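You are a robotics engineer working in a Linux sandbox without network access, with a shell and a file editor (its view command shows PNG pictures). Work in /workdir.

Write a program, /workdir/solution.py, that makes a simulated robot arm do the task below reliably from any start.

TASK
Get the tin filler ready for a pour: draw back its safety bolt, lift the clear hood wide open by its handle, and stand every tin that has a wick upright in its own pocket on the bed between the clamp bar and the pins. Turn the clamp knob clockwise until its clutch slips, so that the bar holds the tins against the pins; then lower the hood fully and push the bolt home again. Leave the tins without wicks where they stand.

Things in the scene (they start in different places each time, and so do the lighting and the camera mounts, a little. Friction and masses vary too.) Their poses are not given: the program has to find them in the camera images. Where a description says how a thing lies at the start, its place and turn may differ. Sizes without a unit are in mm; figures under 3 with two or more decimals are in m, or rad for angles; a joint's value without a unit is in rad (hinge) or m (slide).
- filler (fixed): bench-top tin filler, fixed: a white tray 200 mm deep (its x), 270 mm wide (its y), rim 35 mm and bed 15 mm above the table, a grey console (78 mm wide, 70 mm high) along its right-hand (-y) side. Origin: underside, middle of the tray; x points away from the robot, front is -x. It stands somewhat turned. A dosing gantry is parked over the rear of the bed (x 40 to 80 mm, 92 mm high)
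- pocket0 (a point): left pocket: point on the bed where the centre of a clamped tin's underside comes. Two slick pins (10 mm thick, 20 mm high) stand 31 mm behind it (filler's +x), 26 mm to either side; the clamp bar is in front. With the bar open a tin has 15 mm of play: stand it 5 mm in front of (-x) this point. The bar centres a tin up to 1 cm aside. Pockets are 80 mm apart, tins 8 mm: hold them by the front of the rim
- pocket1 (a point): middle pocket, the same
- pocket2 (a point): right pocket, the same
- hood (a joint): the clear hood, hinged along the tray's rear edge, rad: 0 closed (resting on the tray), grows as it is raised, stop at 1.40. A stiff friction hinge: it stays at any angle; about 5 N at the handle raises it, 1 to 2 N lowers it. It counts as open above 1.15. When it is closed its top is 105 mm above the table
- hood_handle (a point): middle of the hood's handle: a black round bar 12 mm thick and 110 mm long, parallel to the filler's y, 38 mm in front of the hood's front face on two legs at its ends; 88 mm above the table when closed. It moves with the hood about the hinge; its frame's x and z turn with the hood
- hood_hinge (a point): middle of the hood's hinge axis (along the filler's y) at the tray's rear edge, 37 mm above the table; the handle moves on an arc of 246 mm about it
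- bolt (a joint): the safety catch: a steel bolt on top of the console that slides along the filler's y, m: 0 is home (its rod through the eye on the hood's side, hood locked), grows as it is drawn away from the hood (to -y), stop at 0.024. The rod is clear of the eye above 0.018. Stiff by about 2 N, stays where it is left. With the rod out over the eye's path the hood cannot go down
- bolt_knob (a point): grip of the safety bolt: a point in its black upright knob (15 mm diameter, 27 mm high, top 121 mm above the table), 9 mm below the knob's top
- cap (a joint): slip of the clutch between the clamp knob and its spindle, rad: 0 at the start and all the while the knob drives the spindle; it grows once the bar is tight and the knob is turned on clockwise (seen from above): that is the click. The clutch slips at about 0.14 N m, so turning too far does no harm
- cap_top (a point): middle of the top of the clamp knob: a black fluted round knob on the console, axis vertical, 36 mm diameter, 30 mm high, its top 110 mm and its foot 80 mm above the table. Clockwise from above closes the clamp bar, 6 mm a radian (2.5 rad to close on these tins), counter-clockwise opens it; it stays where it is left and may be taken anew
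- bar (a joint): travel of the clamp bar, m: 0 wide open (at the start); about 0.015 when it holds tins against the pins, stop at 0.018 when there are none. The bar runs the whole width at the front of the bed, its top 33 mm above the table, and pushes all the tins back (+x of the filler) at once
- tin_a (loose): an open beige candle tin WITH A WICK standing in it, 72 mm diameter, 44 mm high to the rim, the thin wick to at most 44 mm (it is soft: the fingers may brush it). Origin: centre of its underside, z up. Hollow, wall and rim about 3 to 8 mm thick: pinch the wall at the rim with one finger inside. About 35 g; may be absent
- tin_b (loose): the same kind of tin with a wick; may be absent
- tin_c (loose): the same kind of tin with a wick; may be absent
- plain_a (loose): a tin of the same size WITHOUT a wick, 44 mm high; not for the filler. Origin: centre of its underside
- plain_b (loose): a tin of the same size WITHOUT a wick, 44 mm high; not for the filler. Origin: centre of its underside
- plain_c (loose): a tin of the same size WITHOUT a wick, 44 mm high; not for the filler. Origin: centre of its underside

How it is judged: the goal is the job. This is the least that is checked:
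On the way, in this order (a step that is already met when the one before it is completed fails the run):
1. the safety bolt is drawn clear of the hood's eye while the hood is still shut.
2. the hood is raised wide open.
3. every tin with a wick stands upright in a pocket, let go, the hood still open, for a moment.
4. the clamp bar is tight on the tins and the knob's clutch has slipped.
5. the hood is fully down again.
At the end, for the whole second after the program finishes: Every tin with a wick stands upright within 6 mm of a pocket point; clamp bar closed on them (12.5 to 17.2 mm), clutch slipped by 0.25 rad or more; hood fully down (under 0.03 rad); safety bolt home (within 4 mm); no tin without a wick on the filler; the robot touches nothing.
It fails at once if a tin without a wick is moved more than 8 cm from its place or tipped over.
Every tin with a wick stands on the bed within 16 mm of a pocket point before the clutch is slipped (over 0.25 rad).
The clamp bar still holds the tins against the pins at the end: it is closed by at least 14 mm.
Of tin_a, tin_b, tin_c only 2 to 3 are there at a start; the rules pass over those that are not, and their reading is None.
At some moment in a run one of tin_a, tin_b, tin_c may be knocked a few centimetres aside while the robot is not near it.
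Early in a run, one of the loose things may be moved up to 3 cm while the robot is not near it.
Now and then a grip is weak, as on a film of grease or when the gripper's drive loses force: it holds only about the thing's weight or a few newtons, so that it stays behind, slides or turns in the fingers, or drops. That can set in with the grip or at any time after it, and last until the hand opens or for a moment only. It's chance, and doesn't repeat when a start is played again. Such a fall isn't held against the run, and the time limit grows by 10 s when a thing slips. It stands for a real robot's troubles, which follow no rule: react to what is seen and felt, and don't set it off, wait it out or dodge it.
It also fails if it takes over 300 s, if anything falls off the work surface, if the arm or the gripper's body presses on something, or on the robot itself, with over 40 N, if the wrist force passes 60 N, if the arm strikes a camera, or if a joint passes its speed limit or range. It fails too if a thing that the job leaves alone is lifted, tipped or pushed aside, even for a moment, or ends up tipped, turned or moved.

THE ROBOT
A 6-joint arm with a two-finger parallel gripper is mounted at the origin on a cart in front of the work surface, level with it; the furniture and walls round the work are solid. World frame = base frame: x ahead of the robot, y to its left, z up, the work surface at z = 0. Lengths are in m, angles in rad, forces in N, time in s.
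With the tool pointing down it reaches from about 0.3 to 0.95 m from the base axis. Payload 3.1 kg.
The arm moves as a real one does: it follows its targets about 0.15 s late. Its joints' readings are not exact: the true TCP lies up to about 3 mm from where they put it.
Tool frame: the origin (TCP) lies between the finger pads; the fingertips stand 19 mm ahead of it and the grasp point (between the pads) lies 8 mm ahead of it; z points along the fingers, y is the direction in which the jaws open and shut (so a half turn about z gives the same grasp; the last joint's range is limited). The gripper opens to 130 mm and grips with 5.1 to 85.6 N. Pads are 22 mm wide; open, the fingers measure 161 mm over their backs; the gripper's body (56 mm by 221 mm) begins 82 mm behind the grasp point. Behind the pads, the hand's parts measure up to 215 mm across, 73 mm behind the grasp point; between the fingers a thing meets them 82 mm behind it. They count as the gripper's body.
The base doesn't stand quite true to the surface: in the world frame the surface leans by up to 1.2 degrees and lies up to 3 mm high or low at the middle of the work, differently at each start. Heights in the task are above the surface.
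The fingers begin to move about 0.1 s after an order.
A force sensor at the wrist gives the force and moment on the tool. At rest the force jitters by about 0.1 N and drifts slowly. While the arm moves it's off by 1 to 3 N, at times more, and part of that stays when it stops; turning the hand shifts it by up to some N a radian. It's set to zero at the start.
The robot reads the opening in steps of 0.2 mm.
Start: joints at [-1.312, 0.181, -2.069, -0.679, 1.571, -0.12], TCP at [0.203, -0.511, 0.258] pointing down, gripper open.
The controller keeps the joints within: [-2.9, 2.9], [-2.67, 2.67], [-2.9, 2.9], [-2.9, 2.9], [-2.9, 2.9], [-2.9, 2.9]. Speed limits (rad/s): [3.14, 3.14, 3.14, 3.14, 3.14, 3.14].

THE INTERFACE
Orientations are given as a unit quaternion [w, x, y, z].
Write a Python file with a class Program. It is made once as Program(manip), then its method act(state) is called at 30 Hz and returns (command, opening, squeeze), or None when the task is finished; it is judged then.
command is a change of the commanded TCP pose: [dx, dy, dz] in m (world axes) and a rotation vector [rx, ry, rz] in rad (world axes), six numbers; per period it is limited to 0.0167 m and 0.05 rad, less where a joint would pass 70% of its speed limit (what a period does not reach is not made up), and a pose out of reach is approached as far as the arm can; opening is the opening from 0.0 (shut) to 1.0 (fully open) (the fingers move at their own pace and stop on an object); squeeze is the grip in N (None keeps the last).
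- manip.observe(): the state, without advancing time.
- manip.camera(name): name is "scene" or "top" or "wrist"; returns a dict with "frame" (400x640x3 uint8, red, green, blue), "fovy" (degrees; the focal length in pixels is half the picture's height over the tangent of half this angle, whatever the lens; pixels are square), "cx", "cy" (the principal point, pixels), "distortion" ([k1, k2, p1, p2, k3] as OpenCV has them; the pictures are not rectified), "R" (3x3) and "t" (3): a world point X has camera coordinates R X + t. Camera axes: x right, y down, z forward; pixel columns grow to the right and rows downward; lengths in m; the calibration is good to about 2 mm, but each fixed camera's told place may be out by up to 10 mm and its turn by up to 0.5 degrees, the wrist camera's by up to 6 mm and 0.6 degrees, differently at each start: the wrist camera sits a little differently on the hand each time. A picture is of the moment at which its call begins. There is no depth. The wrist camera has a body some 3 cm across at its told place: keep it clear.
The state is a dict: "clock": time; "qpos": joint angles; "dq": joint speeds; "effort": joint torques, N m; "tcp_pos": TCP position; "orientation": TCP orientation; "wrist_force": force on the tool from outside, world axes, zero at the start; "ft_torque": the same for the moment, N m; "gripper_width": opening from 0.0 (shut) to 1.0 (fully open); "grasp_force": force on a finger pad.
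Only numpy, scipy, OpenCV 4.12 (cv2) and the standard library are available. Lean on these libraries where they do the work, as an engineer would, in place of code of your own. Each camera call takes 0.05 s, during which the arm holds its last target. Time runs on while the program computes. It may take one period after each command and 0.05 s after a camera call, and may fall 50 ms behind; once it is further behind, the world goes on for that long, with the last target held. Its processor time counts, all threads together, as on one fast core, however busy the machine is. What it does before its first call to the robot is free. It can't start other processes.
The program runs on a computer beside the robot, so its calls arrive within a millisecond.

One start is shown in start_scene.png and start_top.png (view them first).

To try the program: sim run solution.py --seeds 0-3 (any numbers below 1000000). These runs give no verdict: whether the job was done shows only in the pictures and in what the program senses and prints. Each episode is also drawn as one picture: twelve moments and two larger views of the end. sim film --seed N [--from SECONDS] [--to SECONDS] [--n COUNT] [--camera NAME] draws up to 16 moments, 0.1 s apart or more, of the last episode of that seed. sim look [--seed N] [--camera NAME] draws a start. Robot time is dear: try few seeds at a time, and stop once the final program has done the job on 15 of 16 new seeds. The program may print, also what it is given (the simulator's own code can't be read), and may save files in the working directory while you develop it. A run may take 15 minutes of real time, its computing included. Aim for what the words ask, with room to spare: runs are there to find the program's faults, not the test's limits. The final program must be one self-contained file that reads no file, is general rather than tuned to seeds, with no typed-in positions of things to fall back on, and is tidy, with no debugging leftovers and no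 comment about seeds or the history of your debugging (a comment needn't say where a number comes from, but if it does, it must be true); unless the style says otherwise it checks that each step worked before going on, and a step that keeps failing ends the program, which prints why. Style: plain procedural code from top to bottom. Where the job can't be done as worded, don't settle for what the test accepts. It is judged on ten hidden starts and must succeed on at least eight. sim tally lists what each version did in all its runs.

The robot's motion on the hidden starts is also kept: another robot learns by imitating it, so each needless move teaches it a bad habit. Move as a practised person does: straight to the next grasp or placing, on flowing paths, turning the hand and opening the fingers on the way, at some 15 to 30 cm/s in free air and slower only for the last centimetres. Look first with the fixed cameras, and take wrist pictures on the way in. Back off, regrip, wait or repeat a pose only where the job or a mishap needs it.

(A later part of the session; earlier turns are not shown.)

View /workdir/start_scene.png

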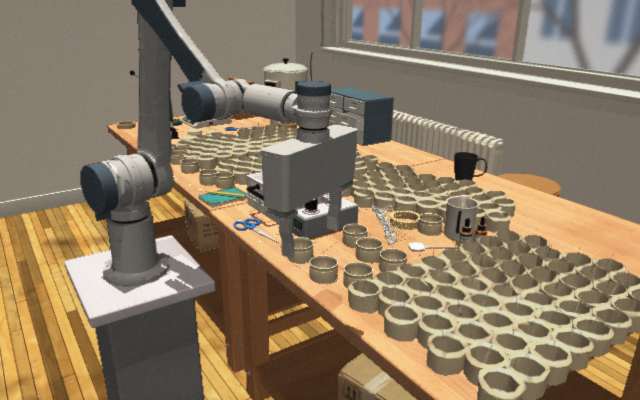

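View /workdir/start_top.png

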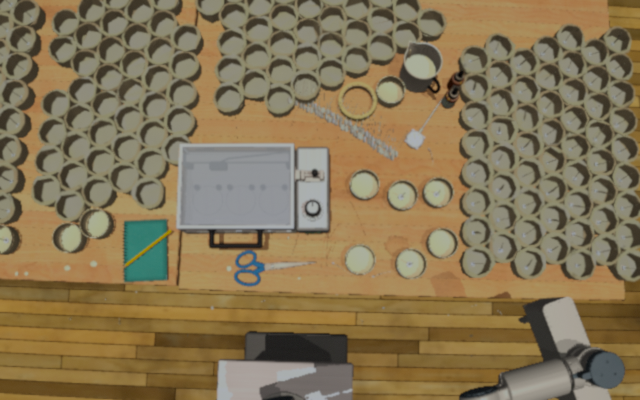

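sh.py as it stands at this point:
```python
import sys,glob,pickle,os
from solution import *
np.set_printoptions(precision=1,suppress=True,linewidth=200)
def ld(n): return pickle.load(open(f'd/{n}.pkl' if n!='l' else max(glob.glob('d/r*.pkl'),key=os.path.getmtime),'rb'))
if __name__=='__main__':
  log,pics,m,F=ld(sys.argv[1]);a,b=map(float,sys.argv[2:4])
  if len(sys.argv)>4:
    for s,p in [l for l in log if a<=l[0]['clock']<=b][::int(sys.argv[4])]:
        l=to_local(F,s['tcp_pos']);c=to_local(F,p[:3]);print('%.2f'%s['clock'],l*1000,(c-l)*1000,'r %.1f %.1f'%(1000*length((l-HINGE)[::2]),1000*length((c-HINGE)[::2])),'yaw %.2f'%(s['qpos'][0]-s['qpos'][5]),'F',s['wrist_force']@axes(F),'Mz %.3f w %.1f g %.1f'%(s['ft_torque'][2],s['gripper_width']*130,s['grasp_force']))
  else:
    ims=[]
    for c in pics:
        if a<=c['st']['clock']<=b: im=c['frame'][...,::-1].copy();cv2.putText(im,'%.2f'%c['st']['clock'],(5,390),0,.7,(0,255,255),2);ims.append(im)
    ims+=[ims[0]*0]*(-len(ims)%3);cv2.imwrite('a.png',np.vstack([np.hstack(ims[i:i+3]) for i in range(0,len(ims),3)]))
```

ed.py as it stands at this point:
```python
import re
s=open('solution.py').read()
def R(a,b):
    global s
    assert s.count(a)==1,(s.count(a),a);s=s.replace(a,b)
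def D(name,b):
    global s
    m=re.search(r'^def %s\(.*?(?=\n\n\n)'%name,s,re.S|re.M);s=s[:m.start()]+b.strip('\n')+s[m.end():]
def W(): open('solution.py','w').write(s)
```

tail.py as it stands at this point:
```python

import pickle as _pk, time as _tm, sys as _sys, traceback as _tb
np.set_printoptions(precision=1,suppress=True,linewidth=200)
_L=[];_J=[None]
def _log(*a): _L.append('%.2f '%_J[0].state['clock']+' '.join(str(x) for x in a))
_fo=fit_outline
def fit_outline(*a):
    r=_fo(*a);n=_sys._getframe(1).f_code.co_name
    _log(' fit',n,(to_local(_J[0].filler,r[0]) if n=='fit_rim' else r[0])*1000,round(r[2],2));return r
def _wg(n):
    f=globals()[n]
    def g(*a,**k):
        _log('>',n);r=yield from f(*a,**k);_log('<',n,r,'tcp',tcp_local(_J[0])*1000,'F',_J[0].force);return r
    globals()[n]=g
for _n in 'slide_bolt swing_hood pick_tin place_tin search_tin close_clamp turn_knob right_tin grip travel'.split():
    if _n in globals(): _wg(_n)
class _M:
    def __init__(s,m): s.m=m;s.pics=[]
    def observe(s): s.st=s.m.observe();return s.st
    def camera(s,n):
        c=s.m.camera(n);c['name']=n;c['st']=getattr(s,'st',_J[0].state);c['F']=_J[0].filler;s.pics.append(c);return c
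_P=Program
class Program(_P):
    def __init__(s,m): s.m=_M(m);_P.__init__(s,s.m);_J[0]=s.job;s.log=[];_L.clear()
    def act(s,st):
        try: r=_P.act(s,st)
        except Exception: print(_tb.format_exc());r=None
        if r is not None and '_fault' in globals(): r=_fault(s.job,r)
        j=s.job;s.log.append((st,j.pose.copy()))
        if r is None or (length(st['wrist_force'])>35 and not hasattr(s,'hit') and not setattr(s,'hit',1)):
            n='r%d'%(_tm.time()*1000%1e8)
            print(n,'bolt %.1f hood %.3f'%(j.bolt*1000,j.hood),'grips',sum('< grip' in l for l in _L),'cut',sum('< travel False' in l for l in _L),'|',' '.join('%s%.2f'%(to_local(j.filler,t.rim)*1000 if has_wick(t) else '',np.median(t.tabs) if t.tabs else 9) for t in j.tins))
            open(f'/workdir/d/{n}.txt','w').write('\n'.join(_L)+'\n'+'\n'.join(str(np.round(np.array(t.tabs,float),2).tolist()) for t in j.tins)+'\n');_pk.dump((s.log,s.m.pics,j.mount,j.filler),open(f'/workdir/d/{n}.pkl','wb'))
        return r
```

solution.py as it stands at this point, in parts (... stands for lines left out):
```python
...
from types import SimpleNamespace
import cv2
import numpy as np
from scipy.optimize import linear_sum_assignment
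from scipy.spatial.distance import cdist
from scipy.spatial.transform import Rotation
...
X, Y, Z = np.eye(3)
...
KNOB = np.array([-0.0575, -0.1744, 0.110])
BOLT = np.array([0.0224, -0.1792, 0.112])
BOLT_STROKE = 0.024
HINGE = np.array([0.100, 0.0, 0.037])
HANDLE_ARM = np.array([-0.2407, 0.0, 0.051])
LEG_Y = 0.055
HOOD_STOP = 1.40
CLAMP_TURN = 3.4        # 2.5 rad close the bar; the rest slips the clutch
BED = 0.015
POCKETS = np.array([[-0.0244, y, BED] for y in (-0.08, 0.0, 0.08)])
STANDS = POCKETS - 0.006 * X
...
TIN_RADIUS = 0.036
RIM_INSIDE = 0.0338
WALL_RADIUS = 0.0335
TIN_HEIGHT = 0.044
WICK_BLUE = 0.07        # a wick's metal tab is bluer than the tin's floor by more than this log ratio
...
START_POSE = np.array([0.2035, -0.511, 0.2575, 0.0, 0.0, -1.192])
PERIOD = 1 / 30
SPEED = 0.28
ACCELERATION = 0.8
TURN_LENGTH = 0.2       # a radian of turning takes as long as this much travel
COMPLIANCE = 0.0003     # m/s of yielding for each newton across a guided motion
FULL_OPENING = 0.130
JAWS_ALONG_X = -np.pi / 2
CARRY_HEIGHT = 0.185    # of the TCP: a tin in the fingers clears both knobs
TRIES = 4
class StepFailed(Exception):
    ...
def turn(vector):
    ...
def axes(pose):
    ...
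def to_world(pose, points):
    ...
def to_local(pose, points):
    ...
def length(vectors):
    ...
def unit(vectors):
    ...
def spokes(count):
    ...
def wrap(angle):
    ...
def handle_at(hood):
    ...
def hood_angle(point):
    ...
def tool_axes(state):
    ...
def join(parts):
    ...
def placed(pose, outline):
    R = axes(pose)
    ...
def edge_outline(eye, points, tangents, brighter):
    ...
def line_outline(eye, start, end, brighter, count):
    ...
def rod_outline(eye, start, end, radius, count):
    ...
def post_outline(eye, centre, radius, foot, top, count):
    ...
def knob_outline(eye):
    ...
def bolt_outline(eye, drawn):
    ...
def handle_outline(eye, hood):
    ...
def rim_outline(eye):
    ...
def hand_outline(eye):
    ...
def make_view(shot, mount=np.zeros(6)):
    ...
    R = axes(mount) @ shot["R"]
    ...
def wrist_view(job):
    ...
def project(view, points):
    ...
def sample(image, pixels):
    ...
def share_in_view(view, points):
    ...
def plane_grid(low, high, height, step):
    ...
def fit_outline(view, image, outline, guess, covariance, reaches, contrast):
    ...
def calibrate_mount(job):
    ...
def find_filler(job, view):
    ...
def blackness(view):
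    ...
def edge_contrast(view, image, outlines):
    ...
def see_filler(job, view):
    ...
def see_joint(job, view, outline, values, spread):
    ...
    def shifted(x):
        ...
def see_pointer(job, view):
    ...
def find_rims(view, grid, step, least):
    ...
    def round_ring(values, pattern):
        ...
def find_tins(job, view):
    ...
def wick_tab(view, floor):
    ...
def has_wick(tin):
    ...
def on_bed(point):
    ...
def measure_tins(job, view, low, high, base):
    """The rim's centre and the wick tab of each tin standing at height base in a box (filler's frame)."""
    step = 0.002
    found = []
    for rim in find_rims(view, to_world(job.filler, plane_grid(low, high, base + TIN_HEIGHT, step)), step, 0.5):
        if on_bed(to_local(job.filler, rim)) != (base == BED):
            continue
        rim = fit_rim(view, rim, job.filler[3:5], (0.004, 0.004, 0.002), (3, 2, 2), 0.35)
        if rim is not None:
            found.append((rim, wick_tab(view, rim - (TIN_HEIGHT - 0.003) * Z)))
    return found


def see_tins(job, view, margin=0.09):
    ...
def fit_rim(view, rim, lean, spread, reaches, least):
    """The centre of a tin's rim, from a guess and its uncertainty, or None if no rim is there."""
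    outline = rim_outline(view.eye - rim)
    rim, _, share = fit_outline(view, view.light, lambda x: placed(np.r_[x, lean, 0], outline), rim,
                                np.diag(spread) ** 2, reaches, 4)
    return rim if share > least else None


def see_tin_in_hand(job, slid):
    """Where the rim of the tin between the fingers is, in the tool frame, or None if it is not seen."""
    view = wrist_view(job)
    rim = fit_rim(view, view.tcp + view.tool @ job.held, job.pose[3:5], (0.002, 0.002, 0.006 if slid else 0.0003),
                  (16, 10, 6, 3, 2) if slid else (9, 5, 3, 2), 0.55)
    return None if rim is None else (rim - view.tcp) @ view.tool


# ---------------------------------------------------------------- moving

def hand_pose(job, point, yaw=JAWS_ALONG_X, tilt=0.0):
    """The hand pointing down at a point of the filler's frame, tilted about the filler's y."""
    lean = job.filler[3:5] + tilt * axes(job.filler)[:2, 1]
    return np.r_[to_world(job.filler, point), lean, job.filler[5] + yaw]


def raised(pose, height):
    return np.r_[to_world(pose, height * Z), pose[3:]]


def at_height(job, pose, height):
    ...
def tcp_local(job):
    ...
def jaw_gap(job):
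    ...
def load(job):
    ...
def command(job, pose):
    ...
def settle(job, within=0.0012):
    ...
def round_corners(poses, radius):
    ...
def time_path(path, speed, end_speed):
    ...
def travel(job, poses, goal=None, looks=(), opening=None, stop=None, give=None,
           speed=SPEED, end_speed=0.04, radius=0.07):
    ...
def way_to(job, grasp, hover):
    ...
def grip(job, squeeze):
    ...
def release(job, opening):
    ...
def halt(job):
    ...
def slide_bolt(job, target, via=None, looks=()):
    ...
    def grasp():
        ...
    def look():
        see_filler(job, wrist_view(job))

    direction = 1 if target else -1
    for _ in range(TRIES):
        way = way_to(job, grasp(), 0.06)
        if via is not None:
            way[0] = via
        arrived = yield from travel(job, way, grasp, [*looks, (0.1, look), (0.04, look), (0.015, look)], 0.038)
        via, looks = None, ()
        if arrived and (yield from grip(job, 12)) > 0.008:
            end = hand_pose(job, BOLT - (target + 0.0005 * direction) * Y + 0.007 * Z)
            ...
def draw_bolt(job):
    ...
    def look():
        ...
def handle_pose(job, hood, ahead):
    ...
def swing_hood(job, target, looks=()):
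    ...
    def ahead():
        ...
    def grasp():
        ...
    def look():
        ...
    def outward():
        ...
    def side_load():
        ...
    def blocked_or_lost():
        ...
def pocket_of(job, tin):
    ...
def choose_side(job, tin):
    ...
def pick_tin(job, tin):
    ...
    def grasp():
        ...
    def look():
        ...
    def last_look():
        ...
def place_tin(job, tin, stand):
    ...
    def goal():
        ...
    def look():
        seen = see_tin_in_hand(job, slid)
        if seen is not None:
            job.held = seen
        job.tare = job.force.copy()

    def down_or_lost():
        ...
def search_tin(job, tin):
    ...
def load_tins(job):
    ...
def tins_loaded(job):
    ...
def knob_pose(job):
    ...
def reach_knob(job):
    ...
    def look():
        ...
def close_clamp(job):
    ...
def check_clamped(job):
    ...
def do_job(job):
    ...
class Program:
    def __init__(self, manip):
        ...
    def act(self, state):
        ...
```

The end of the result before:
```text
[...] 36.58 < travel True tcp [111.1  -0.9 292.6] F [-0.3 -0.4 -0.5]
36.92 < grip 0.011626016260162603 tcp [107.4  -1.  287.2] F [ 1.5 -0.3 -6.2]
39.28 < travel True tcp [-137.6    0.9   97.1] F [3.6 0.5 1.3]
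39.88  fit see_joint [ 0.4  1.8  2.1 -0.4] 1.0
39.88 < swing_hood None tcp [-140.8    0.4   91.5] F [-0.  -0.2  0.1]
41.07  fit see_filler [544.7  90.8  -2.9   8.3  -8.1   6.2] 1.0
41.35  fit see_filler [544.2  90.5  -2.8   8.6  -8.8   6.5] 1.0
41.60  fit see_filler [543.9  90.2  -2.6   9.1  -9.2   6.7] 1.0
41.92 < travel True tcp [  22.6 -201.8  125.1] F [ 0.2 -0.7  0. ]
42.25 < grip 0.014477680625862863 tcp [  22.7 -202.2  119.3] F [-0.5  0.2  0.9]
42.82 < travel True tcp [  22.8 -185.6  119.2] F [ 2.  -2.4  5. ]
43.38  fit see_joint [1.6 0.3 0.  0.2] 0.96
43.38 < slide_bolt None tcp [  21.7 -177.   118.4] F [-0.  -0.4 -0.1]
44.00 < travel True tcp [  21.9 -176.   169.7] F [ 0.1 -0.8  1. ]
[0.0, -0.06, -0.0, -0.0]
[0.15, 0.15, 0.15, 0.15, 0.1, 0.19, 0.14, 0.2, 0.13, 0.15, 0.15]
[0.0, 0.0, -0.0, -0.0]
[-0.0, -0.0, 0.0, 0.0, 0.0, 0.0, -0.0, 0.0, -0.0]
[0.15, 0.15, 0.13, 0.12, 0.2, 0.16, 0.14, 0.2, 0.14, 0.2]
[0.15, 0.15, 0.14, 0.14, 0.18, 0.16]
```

```bash
cd /workdir; python3 sh.py r18638131 30.8 34.1 4; python3 sh.py r18638131 42.3 43.3 2;python3 sh.py r18638131 39.1 39.8 3; python3 sh.py r18638131 14 15.4; cp a.png b.png;python3 sh.py r18638131 26 44
```

View /workdir/a.png

View /workdir/pics/film_26_3.png

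```text
30.82 [ -57.2 -174.2  107.3] [-0.3 -0.1 -0.4] r 172.2 172.3 yaw 0.45 F [-0.2 -0.7  1.6] Mz 0.036 w 35.5 g 20.0
30.95 [ -57.2 -174.1  107.3] [-0.2 -0.2 -0.4] r 172.2 172.3 yaw 0.44 F [ 0.5 -0.7  0.7] Mz 0.035 w 35.5 g 20.0
31.08 [ -57.2 -174.1  107.3] [-0.2 -0.2 -0.3] r 172.2 172.3 yaw 0.40 F [ 0.6 -0.8  0.8] Mz 0.067 w 35.5 g 20.0
31.22 [ -57.2 -174.1  107.3] [-0.2 -0.2 -0.2] r 172.2 172.3 yaw 0.30 F [-0.2 -0.2  1. ] Mz 0.037 w 35.5 g 20.0
31.35 [ -57.1 -174.1  107.3] [-0.2 -0.3 -0.1] r 172.2 172.3 yaw 0.14 F [ 0.2 -0.7  0.5] Mz 0.029 w 35.5 g 20.0
31.48 [ -57.1 -174.1  107.3] [-0.1 -0.3 -0.1] r 172.2 172.3 yaw -0.04 F [ 0.2 -0.2  0.6] Mz 0.034 w 35.5 g 20.0
31.62 [ -57.1 -174.   107.3] [-0.2 -0.4  0. ] r 172.1 172.3 yaw -0.22 F [ 0.1 -0.4  1.1] Mz 0.047 w 35.5 g 20.0
31.75 [ -57.1 -174.1  107.3] [-0.2 -0.4  0.1] r 172.1 172.3 yaw -0.41 F [ 0.2 -1.3  0.7] Mz 0.038 w 35.5 g 20.0
31.88 [ -57.  -174.1  107.4] [-0.2 -0.5  0.1] r 172.1 172.3 yaw -0.59 F [ 0.2 -0.6 -0. ] Mz 0.037 w 35.5 g 20.0
32.02 [ -57.  -174.   107.4] [-0.2 -0.6  0.2] r 172.0 172.3 yaw -0.78 F [ 1.1 -0.7 -0.2] Mz 0.054 w 35.5 g 20.0
32.15 [ -57.  -174.   107.4] [-0.2 -0.6  0.2] r 172.0 172.3 yaw -0.96 F [ 1.8 -0.6 -0.5] Mz 0.019 w 35.5 g 20.0
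32.28 [ -56.9 -174.   107.4] [-0.2 -0.7  0.2] r 172.0 172.3 yaw -1.15 F [ 3.6 -0.7 -1.1] Mz 0.020 w 35.5 g 19.9
32.42 [ -56.9 -174.   107.4] [-0.2 -0.8  0.1] r 172.0 172.2 yaw -1.34 F [ 3.8 -1.4 -1.4] Mz 0.019 w 35.5 g 19.9
32.55 [ -56.9 -174.1  107.4] [-0.1 -0.8  0. ] r 171.9 172.1 yaw -1.52 F [ 4.5 -1.7 -3.3] Mz 0.016 w 35.5 g 19.9
32.68 [ -56.9 -174.1  107.4] [ 0.1 -1.  -0. ] r 172.0 171.9 yaw -1.71 F [ 6.8 -1.8 -2.8] Mz 0.028 w 35.5 g 19.9
32.82 [ -56.8 -174.2  107.4] [ 0.1 -1.1 -0.2] r 171.9 171.8 yaw -1.89 F [ 5.8 -1.5 -3.3] Mz 0.026 w 35.5 g 19.9
32.95 [ -56.8 -174.2  107.4] [ 0.1 -1.2 -0.3] r 171.9 171.7 yaw -2.08 F [ 4.4 -2.5 -2.2] Mz 0.021 w 35.5 g 19.9
33.08 [ -56.8 -174.3  107.3] [ 0.1 -1.4 -0.2] r 171.9 171.7 yaw -2.26 F [ 3.4 -1.5 -0. ] Mz 0.029 w 35.5 g 19.9
33.22 [ -56.8 -174.3  107.4] [ 0.  -1.5 -0.2] r 171.9 171.8 yaw -2.44 F [ 3.1 -1.6 -0.8] Mz 0.162 w 35.5 g 19.9
33.35 [ -56.9 -174.3  107.3] [-0.  -1.7 -0.2] r 171.9 171.9 yaw -2.63 F [ 3.6 -2.9  0.2] Mz 0.152 w 35.5 g 19.9
33.48 [ -56.9 -174.4  107.4] [ 0.  -1.7 -0.1] r 171.9 171.8 yaw -2.79 F [ 2.5 -1.9  0.3] Mz 0.133 w 35.5 g 20.0
33.62 [ -56.9 -174.4  107.3] [ 0.1 -1.8 -0.1] r 171.9 171.8 yaw -2.89 F [ 3.  -1.1  0.1] Mz 0.127 w 35.5 g 20.0
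33.75 [ -56.9 -174.3  107.3] [ 0.1 -1.8 -0.1] r 171.9 171.8 yaw -2.93 F [ 2.8 -1.2  0.4] Mz 0.125 w 35.5 g 20.0
33.88 [ -56.8 -174.4  107.3] [-0.  -1.7 -0.1] r 171.8 171.8 yaw -2.95 F [0.2 0.2 3.8] Mz 0.142 w 35.5 g 20.0
34.02 [ -56.8 -174.5  107.3] [-0.  -1.6 -0. ] r 171.8 171.8 yaw -2.95 F [-0.7  2.2  6. ] Mz 0.148 w 35.5 g 20.0
42.32 [  22.7 -202.2  119.3] [-0.3  2.6 -0.2] r 112.9 113.0 yaw -1.56 F [-0.4  1.4  1.2] Mz 0.018 w 14.5 g 12.0
42.38 [  22.6 -202.2  119.3] [-0.2  7.6 -0.2] r 113.0 113.0 yaw -1.56 F [0.6 1.  0.8] Mz 0.022 w 14.5 g 12.0
42.45 [  22.6 -202.1  119.3] [-0.2 12.1 -0.3] r 113.0 113.0 yaw -1.57 F [ 4.3 -1.8 -1.7] Mz 0.007 w 14.5 g 12.0
42.52 [  22.5 -201.3  119.4] [-0.  14.9 -0.3] r 113.1 112.9 yaw -1.57 F [ 6.1 -6.8 -2.2] Mz 0.025 w 14.5 g 12.0
42.58 [  22.7 -197.1  119.2] [-0.1 13.5 -0.1] r 112.9 112.9 yaw -1.57 F [ 1.4 -2.3  6. ] Mz 0.037 w 14.5 g 12.0
42.65 [  22.7 -193.   119.2] [-0.1 11.6  0. ] r 112.8 112.9 yaw -1.57 F [ 1.  -1.8  6.5] Mz 0.030 w 14.5 g 12.0
42.72 [  22.7 -189.5  119.2] [-0.1  9.8  0.1] r 112.8 113.0 yaw -1.57 F [ 1.2 -2.6  5.8] Mz 0.031 w 14.5 g 12.0
42.78 [  22.7 -186.7  119.2] [-0.1  8.   0.3] r 112.8 113.1 yaw -1.57 F [ 1.9 -2.3  5.1] Mz 0.004 w 14.5 g 12.0
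42.85 [  22.7 -184.6  119.2] [-0.1  5.9  0.3] r 112.8 113.1 yaw -1.57 F [ 2.3 -2.4  3.9] Mz 0.021 w 14.5 g 12.0
42.92 [  22.8 -182.8  119.2] [-0.1  4.1  0.3] r 112.8 113.1 yaw -1.57 F [ 2.8 -2.   3.3] Mz 0.012 w 14.5 g 12.0
42.98 [  22.8 -181.5  119.2] [-0.1  2.8  0.3] r 112.8 113.1 yaw -1.57 F [ 3.3 -2.4  2.2] Mz 0.010 w 14.5 g 12.0
43.05 [  22.8 -180.6  119.2] [-0.1  1.9  0.2] r 112.8 113.1 yaw -1.57 F [ 3.6 -2.4  1.2] Mz 0.019 w 14.5 g 12.0
43.12 [  22.7 -180.   119.2] [-0.1  1.3  0.2] r 112.8 113.1 yaw -1.57 F [ 4.2 -2.3  0.5] Mz -0.004 w 14.5 g 12.0
43.18 [  22.7 -179.6  119.2] [-0.1  0.9  0.2] r 112.8 113.1 yaw -1.56 F [ 4.8 -2.1 -0.1] Mz 0.007 w 14.5 g 12.0
43.25 [  22.4 -179.1  119. ] [0.3 0.4 0.4] r 112.9 113.1 yaw -1.56 F [ 0.2 -0.4  0.7] Mz 0.026 w 17.8 g 0.0
39.12 [-135.6    1.   104.5] [ -4.8  -0.7 -11.2] r 245.1 246.9 yaw -1.56 F [2.8 0.5 1.4] Mz 0.045 w 11.6 g 20.0
39.22 [-136.9    1.    99.4] [-4.1 -0.7 -8.7] r 245.0 246.9 yaw -1.57 F [3.6 0.5 1.3] Mz 0.058 w 11.6 g 20.0
39.32 [-137.8    1.    95.8] [-3.2 -0.7 -5.6] r 245.0 246.9 yaw -1.57 F [3.4 0.4 1.1] Mz 0.053 w 11.6 g 20.0
39.42 [-138.3    1.    93.7] [-2.7 -0.6 -3.5] r 245.0 246.9 yaw -1.57 F [5.4 1.3 0.5] Mz 0.056 w 11.6 g 20.0
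39.52 [-138.5    1.    92.8] [-2.5 -0.6 -2.6] r 245.0 246.9 yaw -1.56 F [5.1 0.7 1.1] Mz 0.064 w 11.6 g 20.0
39.62 [-138.6    1.    92.6] [-2.5 -0.6 -2.4] r 245.0 246.9 yaw -1.56 F [5.3 0.7 1.2] Mz 0.045 w 11.6 g 20.0
39.72 [-138.6    1.    92.6] [-2.5 -0.7 -2.4] r 245.0 246.9 yaw -1.56 F [5.3 0.5 1.1] Mz 0.037 w 11.6 g 20.0
```

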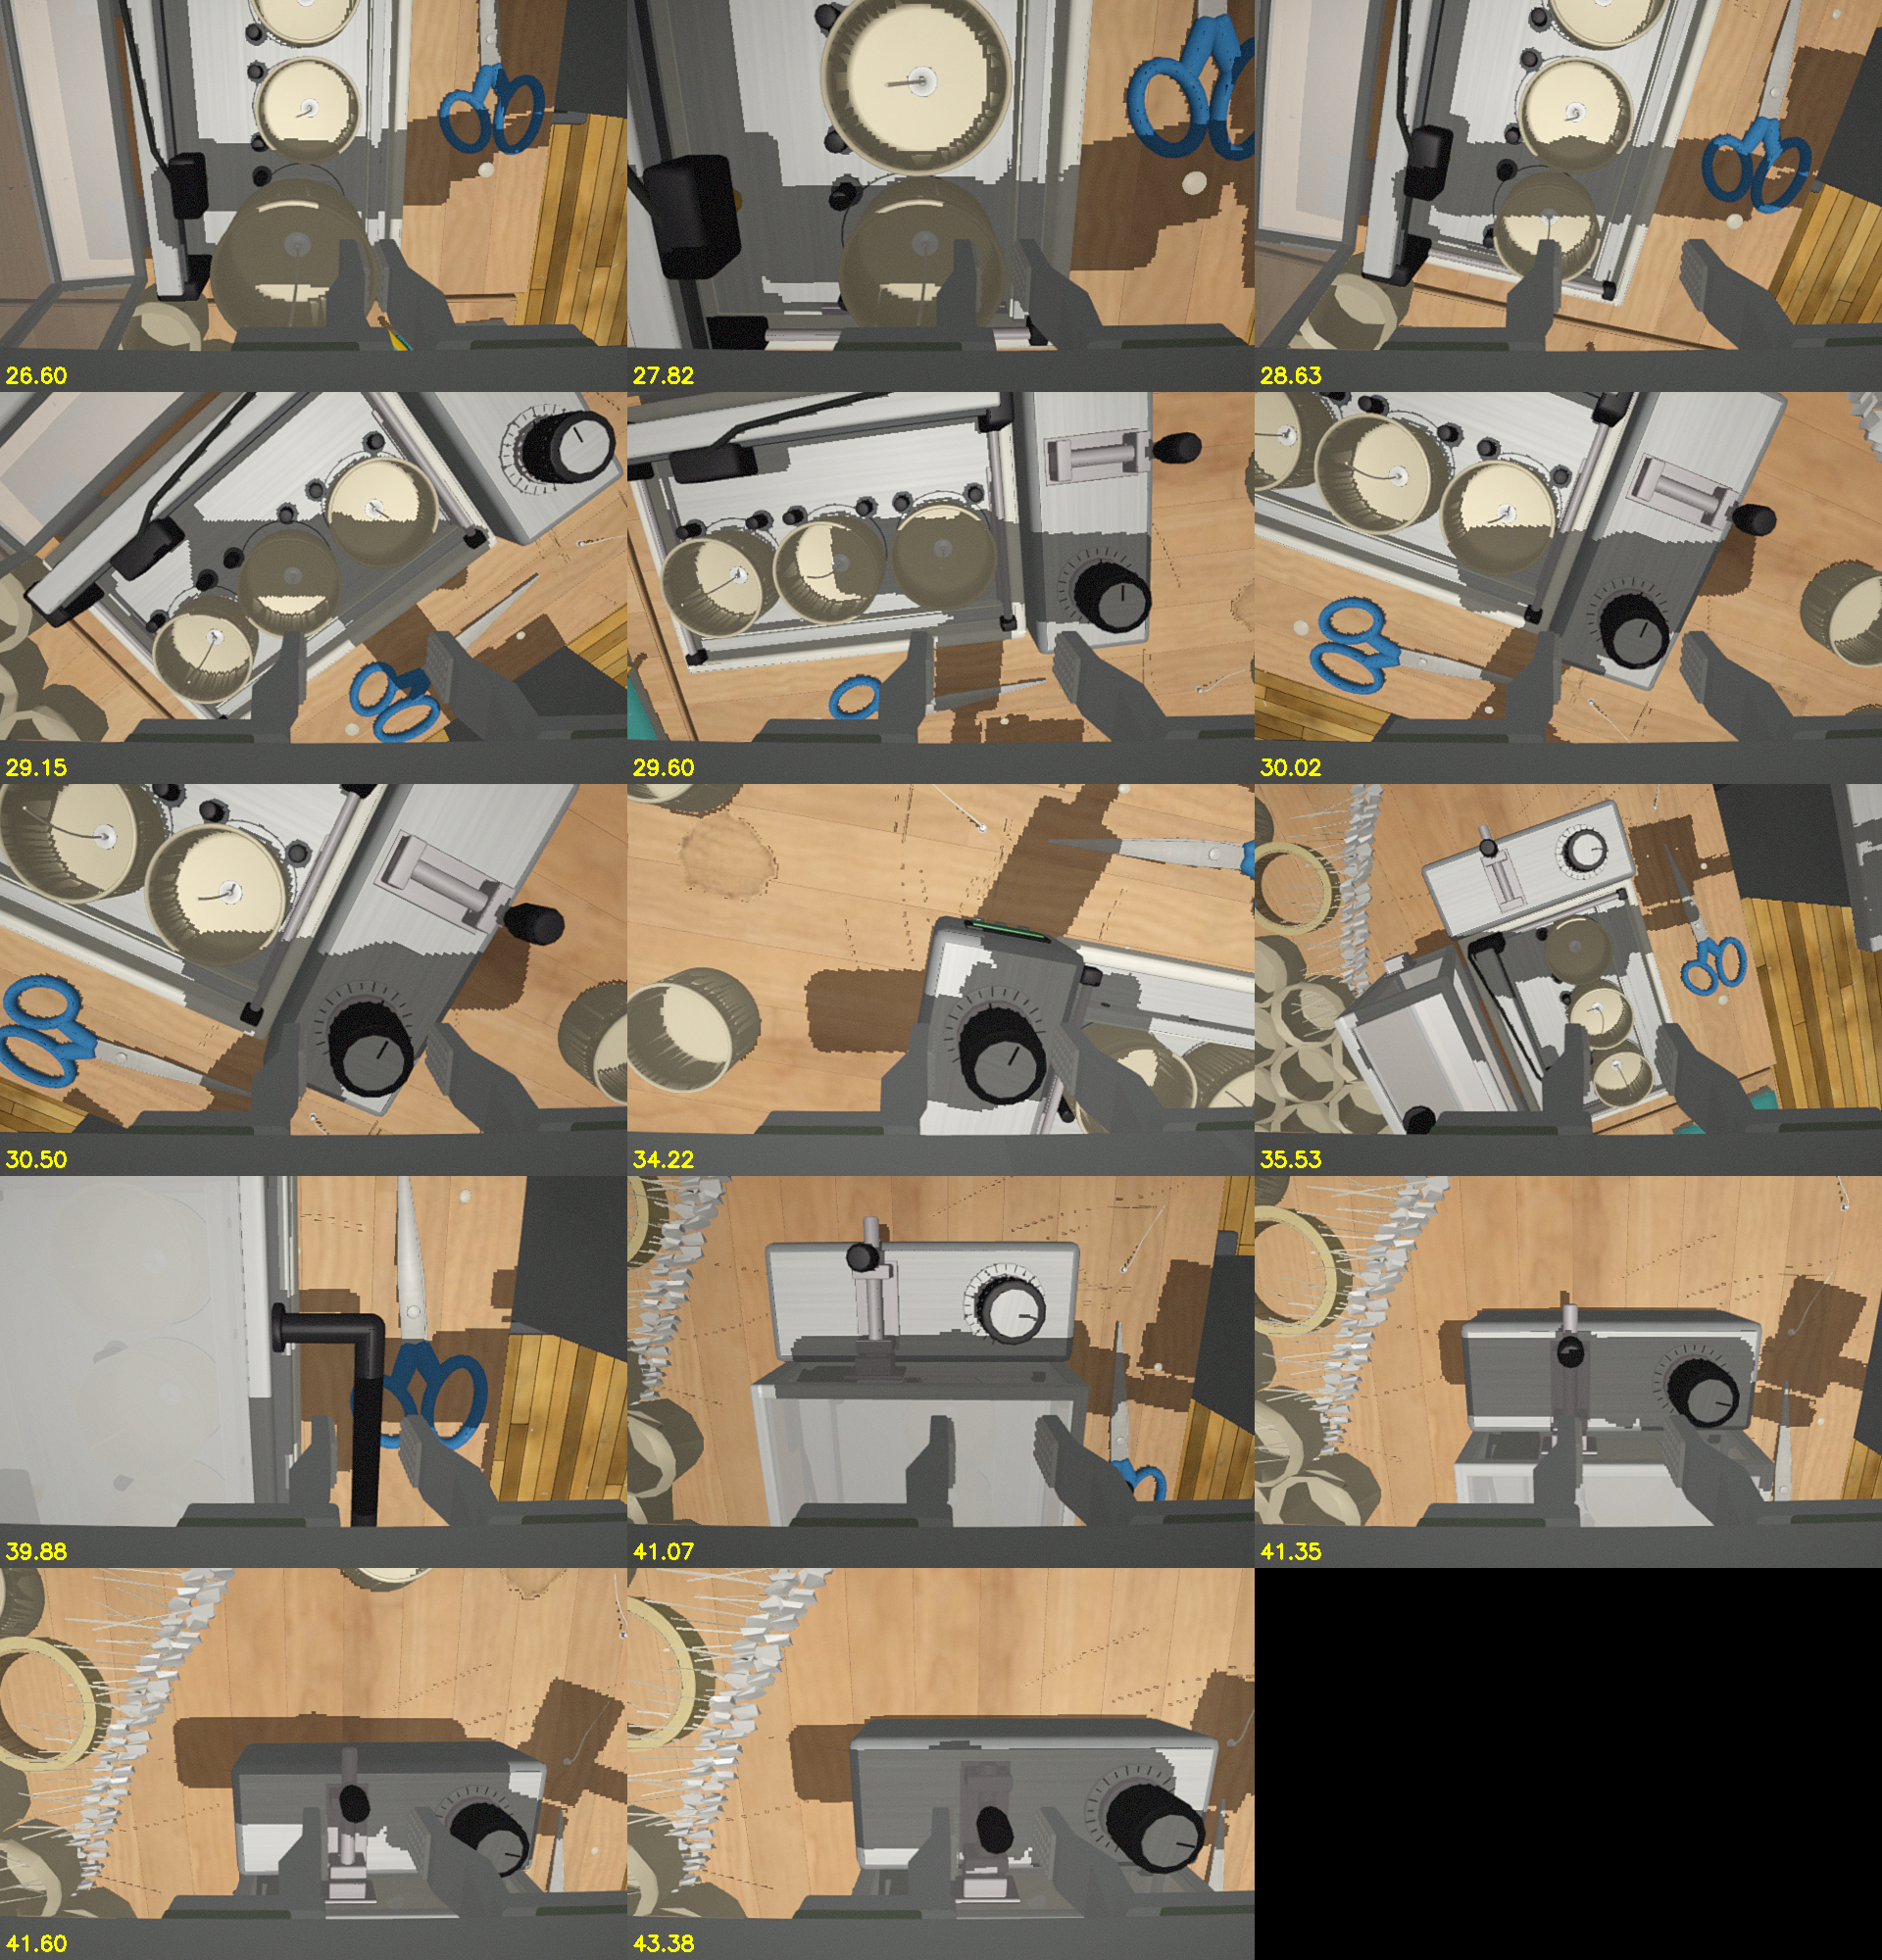

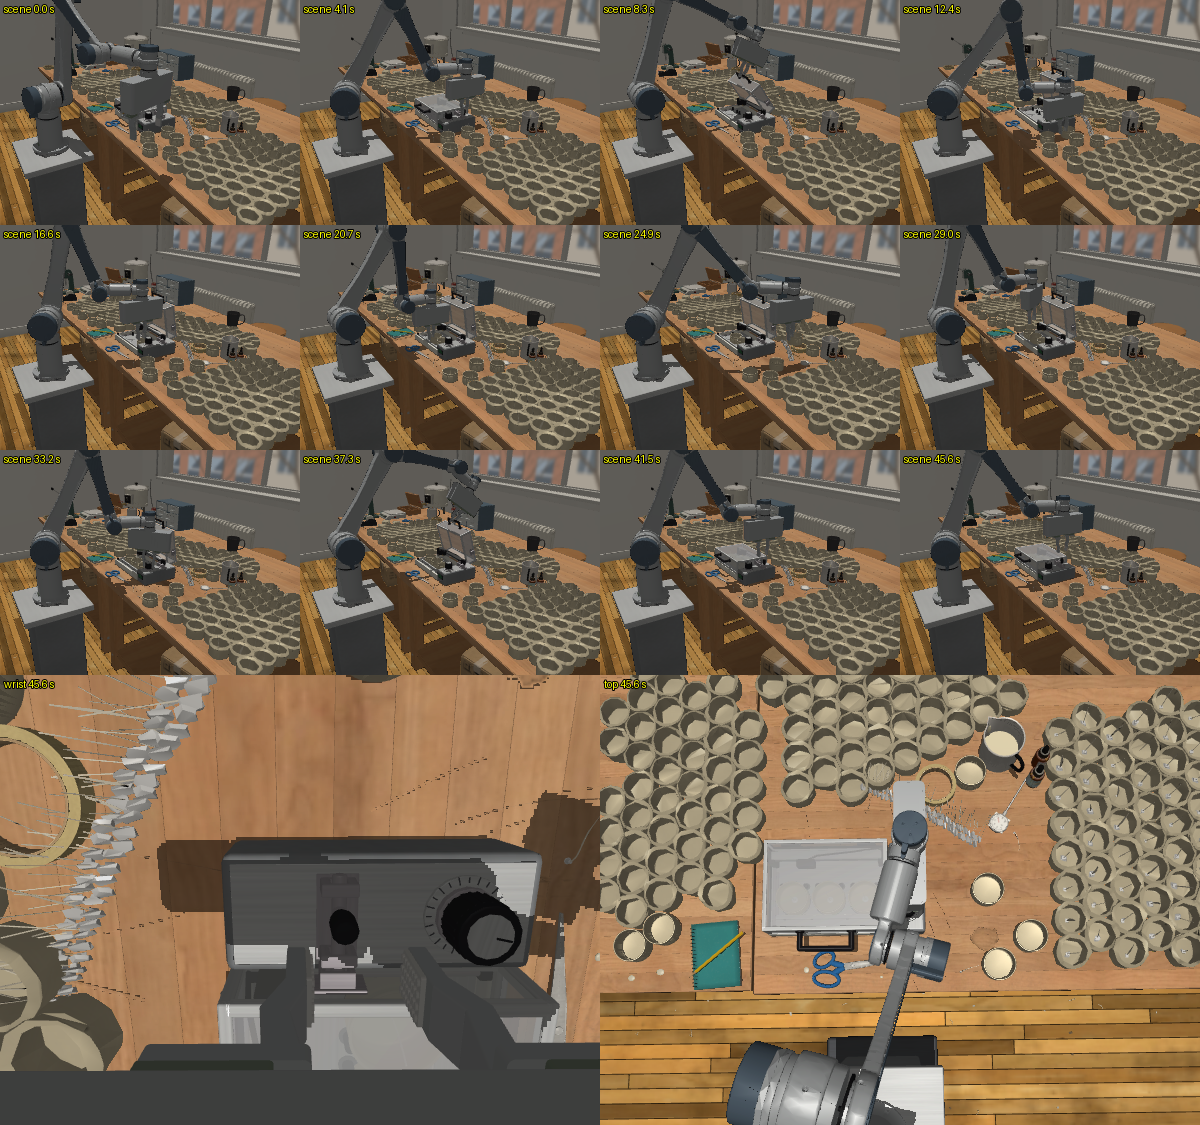

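```bash
cd /workdir; python3 - <<'E'
from ed import *
D('fit_rim','#X');R("#X\n\n\n","")
D('see_tin_in_hand','''
def see_tin_in_hand(job, slid):
    """The centre of the rim of the tin between the fingers, in the tool frame, or None.

    The hand hides much of the rim, so this goes by the beige tin's silhouette on the grey filler.
    """
    view = wrist_view(job)
    guess, lean = view.tcp + view.tool @ job.held, np.r_[job.pose[3:5], 0]
    outline = post_outline(view.eye - guess, np.zeros(3), 0.0355, 0.0015 - TIN_HEIGHT, -0.001, 72)
    blue = cv2.blur(view.rgb[..., 2] / (view.rgb[..., 0] + np.float32(5)), (3, 3))
    spread = np.diag([0.004, 0.004, 0.005 if slid else 0.0003]) ** 2
    rim, _, share = fit_outline(view, blue, lambda x: placed(np.r_[x, lean], outline), guess, spread,
                                (24, 12, 6, 3, 3), 0.04)
    return (rim - view.tcp) @ view.tool if share > 0.45 else None
''')
R("""        if on_bed(to_local(job.filler, rim)) != (base == BED):
            continue
        rim = fit_rim(view, rim, job.filler[3:5], (0.004, 0.004, 0.002), (3, 2, 2), 0.35)
        if rim is not None:
""","""        slant = view.eye - rim
        if on_bed(to_local(job.filler, rim)) != (base == BED) or length(slant[:2]) > 0.75 * slant[2]:
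            continue
        outline = rim_outline(slant)
        rim, _, share = fit_outline(view, view.light, lambda x: placed(np.r_[x, job.filler[3:5], 0], outline),
                                    rim, np.diag([0.004, 0.004, 0.002]) ** 2, (3, 2, 2), 4)
        if share > 0.35:
""")
R("target + 0.0005 * direction","target + 0.0012 * direction")
W()
E
sed -i "s/n=='fit_rim'/n in ('measure_tins','see_tin_in_hand')/" tail.py
cat > t3.py <<'E'
from sh import *
import solution
fo=solution.fit_outline
def g(*a):
    r=fo(*a);print(round(r[2],2),end=' ');return r
solution.fit_outline=g
def J(c,m):
    st=c['st'];R=tool_axes(st);return SimpleNamespace(manip=SimpleNamespace(observe=lambda:st,camera=lambda n:c),mount=m,state=st,filler=c['F'],pose=np.r_[st['tcp_pos'],c['F'][3:]],held=np.array([0,-.0335,-.001]))
if __name__=='__main__':
 ims=[]
 for n in ('r18638131','r18637003','r17792419'):
    log,pics,m,F=ld(n)
    for c in pics[2:]:
        l=to_local(F,c['st']['tcp_pos'])
        if on_bed(l) and c['st']['gripper_width']<.14:
            for s in (0,1):
                r=see_tin_in_hand(J(c,m),s);print(None if r is None else r*1000,end=' ')
            print(c['st']['clock'])
        if n[:3]=='r18' and (l[2]>.25 and c['st']['clock']>20 or abs(c['st']['qpos'][5]+.1)<.45 and c['st']['clock']>20):
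            v=make_view(c,m);im=sample(v.rgb,project(v,to_world(c['F'],plane_grid((-.11,-.14),(.02,.14),.033,.0004))))[...,::-1].astype(np.uint8);im[::25,::3]=(0,0,255);ims.append(im)
    print([(round(.45-s['qpos'][0]+s['qpos'][5],2).item(),round(s['ft_torque'][2],2).item()) for s,p in log if 2.4<.45-s['qpos'][0]+s['qpos'][5]<3.1 and s['grasp_force']>5])
 cv2.imwrite('a.png',np.vstack(ims))
E
python3 t3.py
```

View /workdir/a.png

```text
1.0 [ -1.1 -32.8  -1. ] 1.0 [ -1.1 -32.8  -0.9] 14.1333
0.83 [ -0.9 -32.8  -1.1] 0.85 [ -0.8 -32.7  -1.4] 15.3167
1.0 [ -0.8 -32.6  -0.9] 1.0 [ -1.  -32.7  -0.3] 19.55
0.85 [ -0.1 -33.2  -1.1] 0.88 [ -0.1 -33.2  -1.5] 20.8
0.72 [ -1.6 -33.2  -1. ] 0.74 [ -0.2 -33.1  -7.8] 26.6
0.96 [ -1.1 -32.7  -1.1] 0.96 [ -1.  -32.7  -1.3] 27.8167
[(2.43, 0.03), (2.48, 0.03), (2.53, 0.02), (2.57, 0.04), (2.62, 0.07), (2.66, 0.04), (2.71, 0.03), (2.76, 0.05), (2.8, 0.15), (2.85, 0.13), (2.89, 0.16), (2.94, 0.15), (2.99, 0.14), (3.03, 0.14), (3.08, 0.15)]
0.95 [ -2.8 -33.5  -1.1] 0.97 [ -2.2 -33.   -3.6] 14.4333
0.96 [ -1.7 -32.6  -0.9] 0.96 [ -1.7 -32.6  -0.8] 15.6167
1.0 [ -0.4 -33.6  -1.2] 0.98 [  0.1 -33.2  -3.2] 20.5167
0.84 [  0.4 -33.   -1. ] 0.84 [  0.4 -33.   -0.8] 21.7
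0.29 None 0.87 [  0.5 -35.3  25.4] 22.15
[(2.43, 0.04), (2.48, 0.05), (2.53, 0.05), (2.57, 0.05), (2.62, 0.03), (2.66, 0.04), (2.71, 0.1), (2.76, 0.16), (2.8, 0.16), (2.85, 0.15), (2.9, 0.15), (2.94, 0.16), (2.99, 0.17), (3.03, 0.16), (3.08, 0.15)]
1.0 [ -1.  -33.5  -0.9] 1.0 [ -1.1 -33.6  -0.5] 23.6167
0.76 [ -0.1 -31.9  -0.8] 0.94 [ -0.8 -32.2   2.3] 24.7333
[]
```

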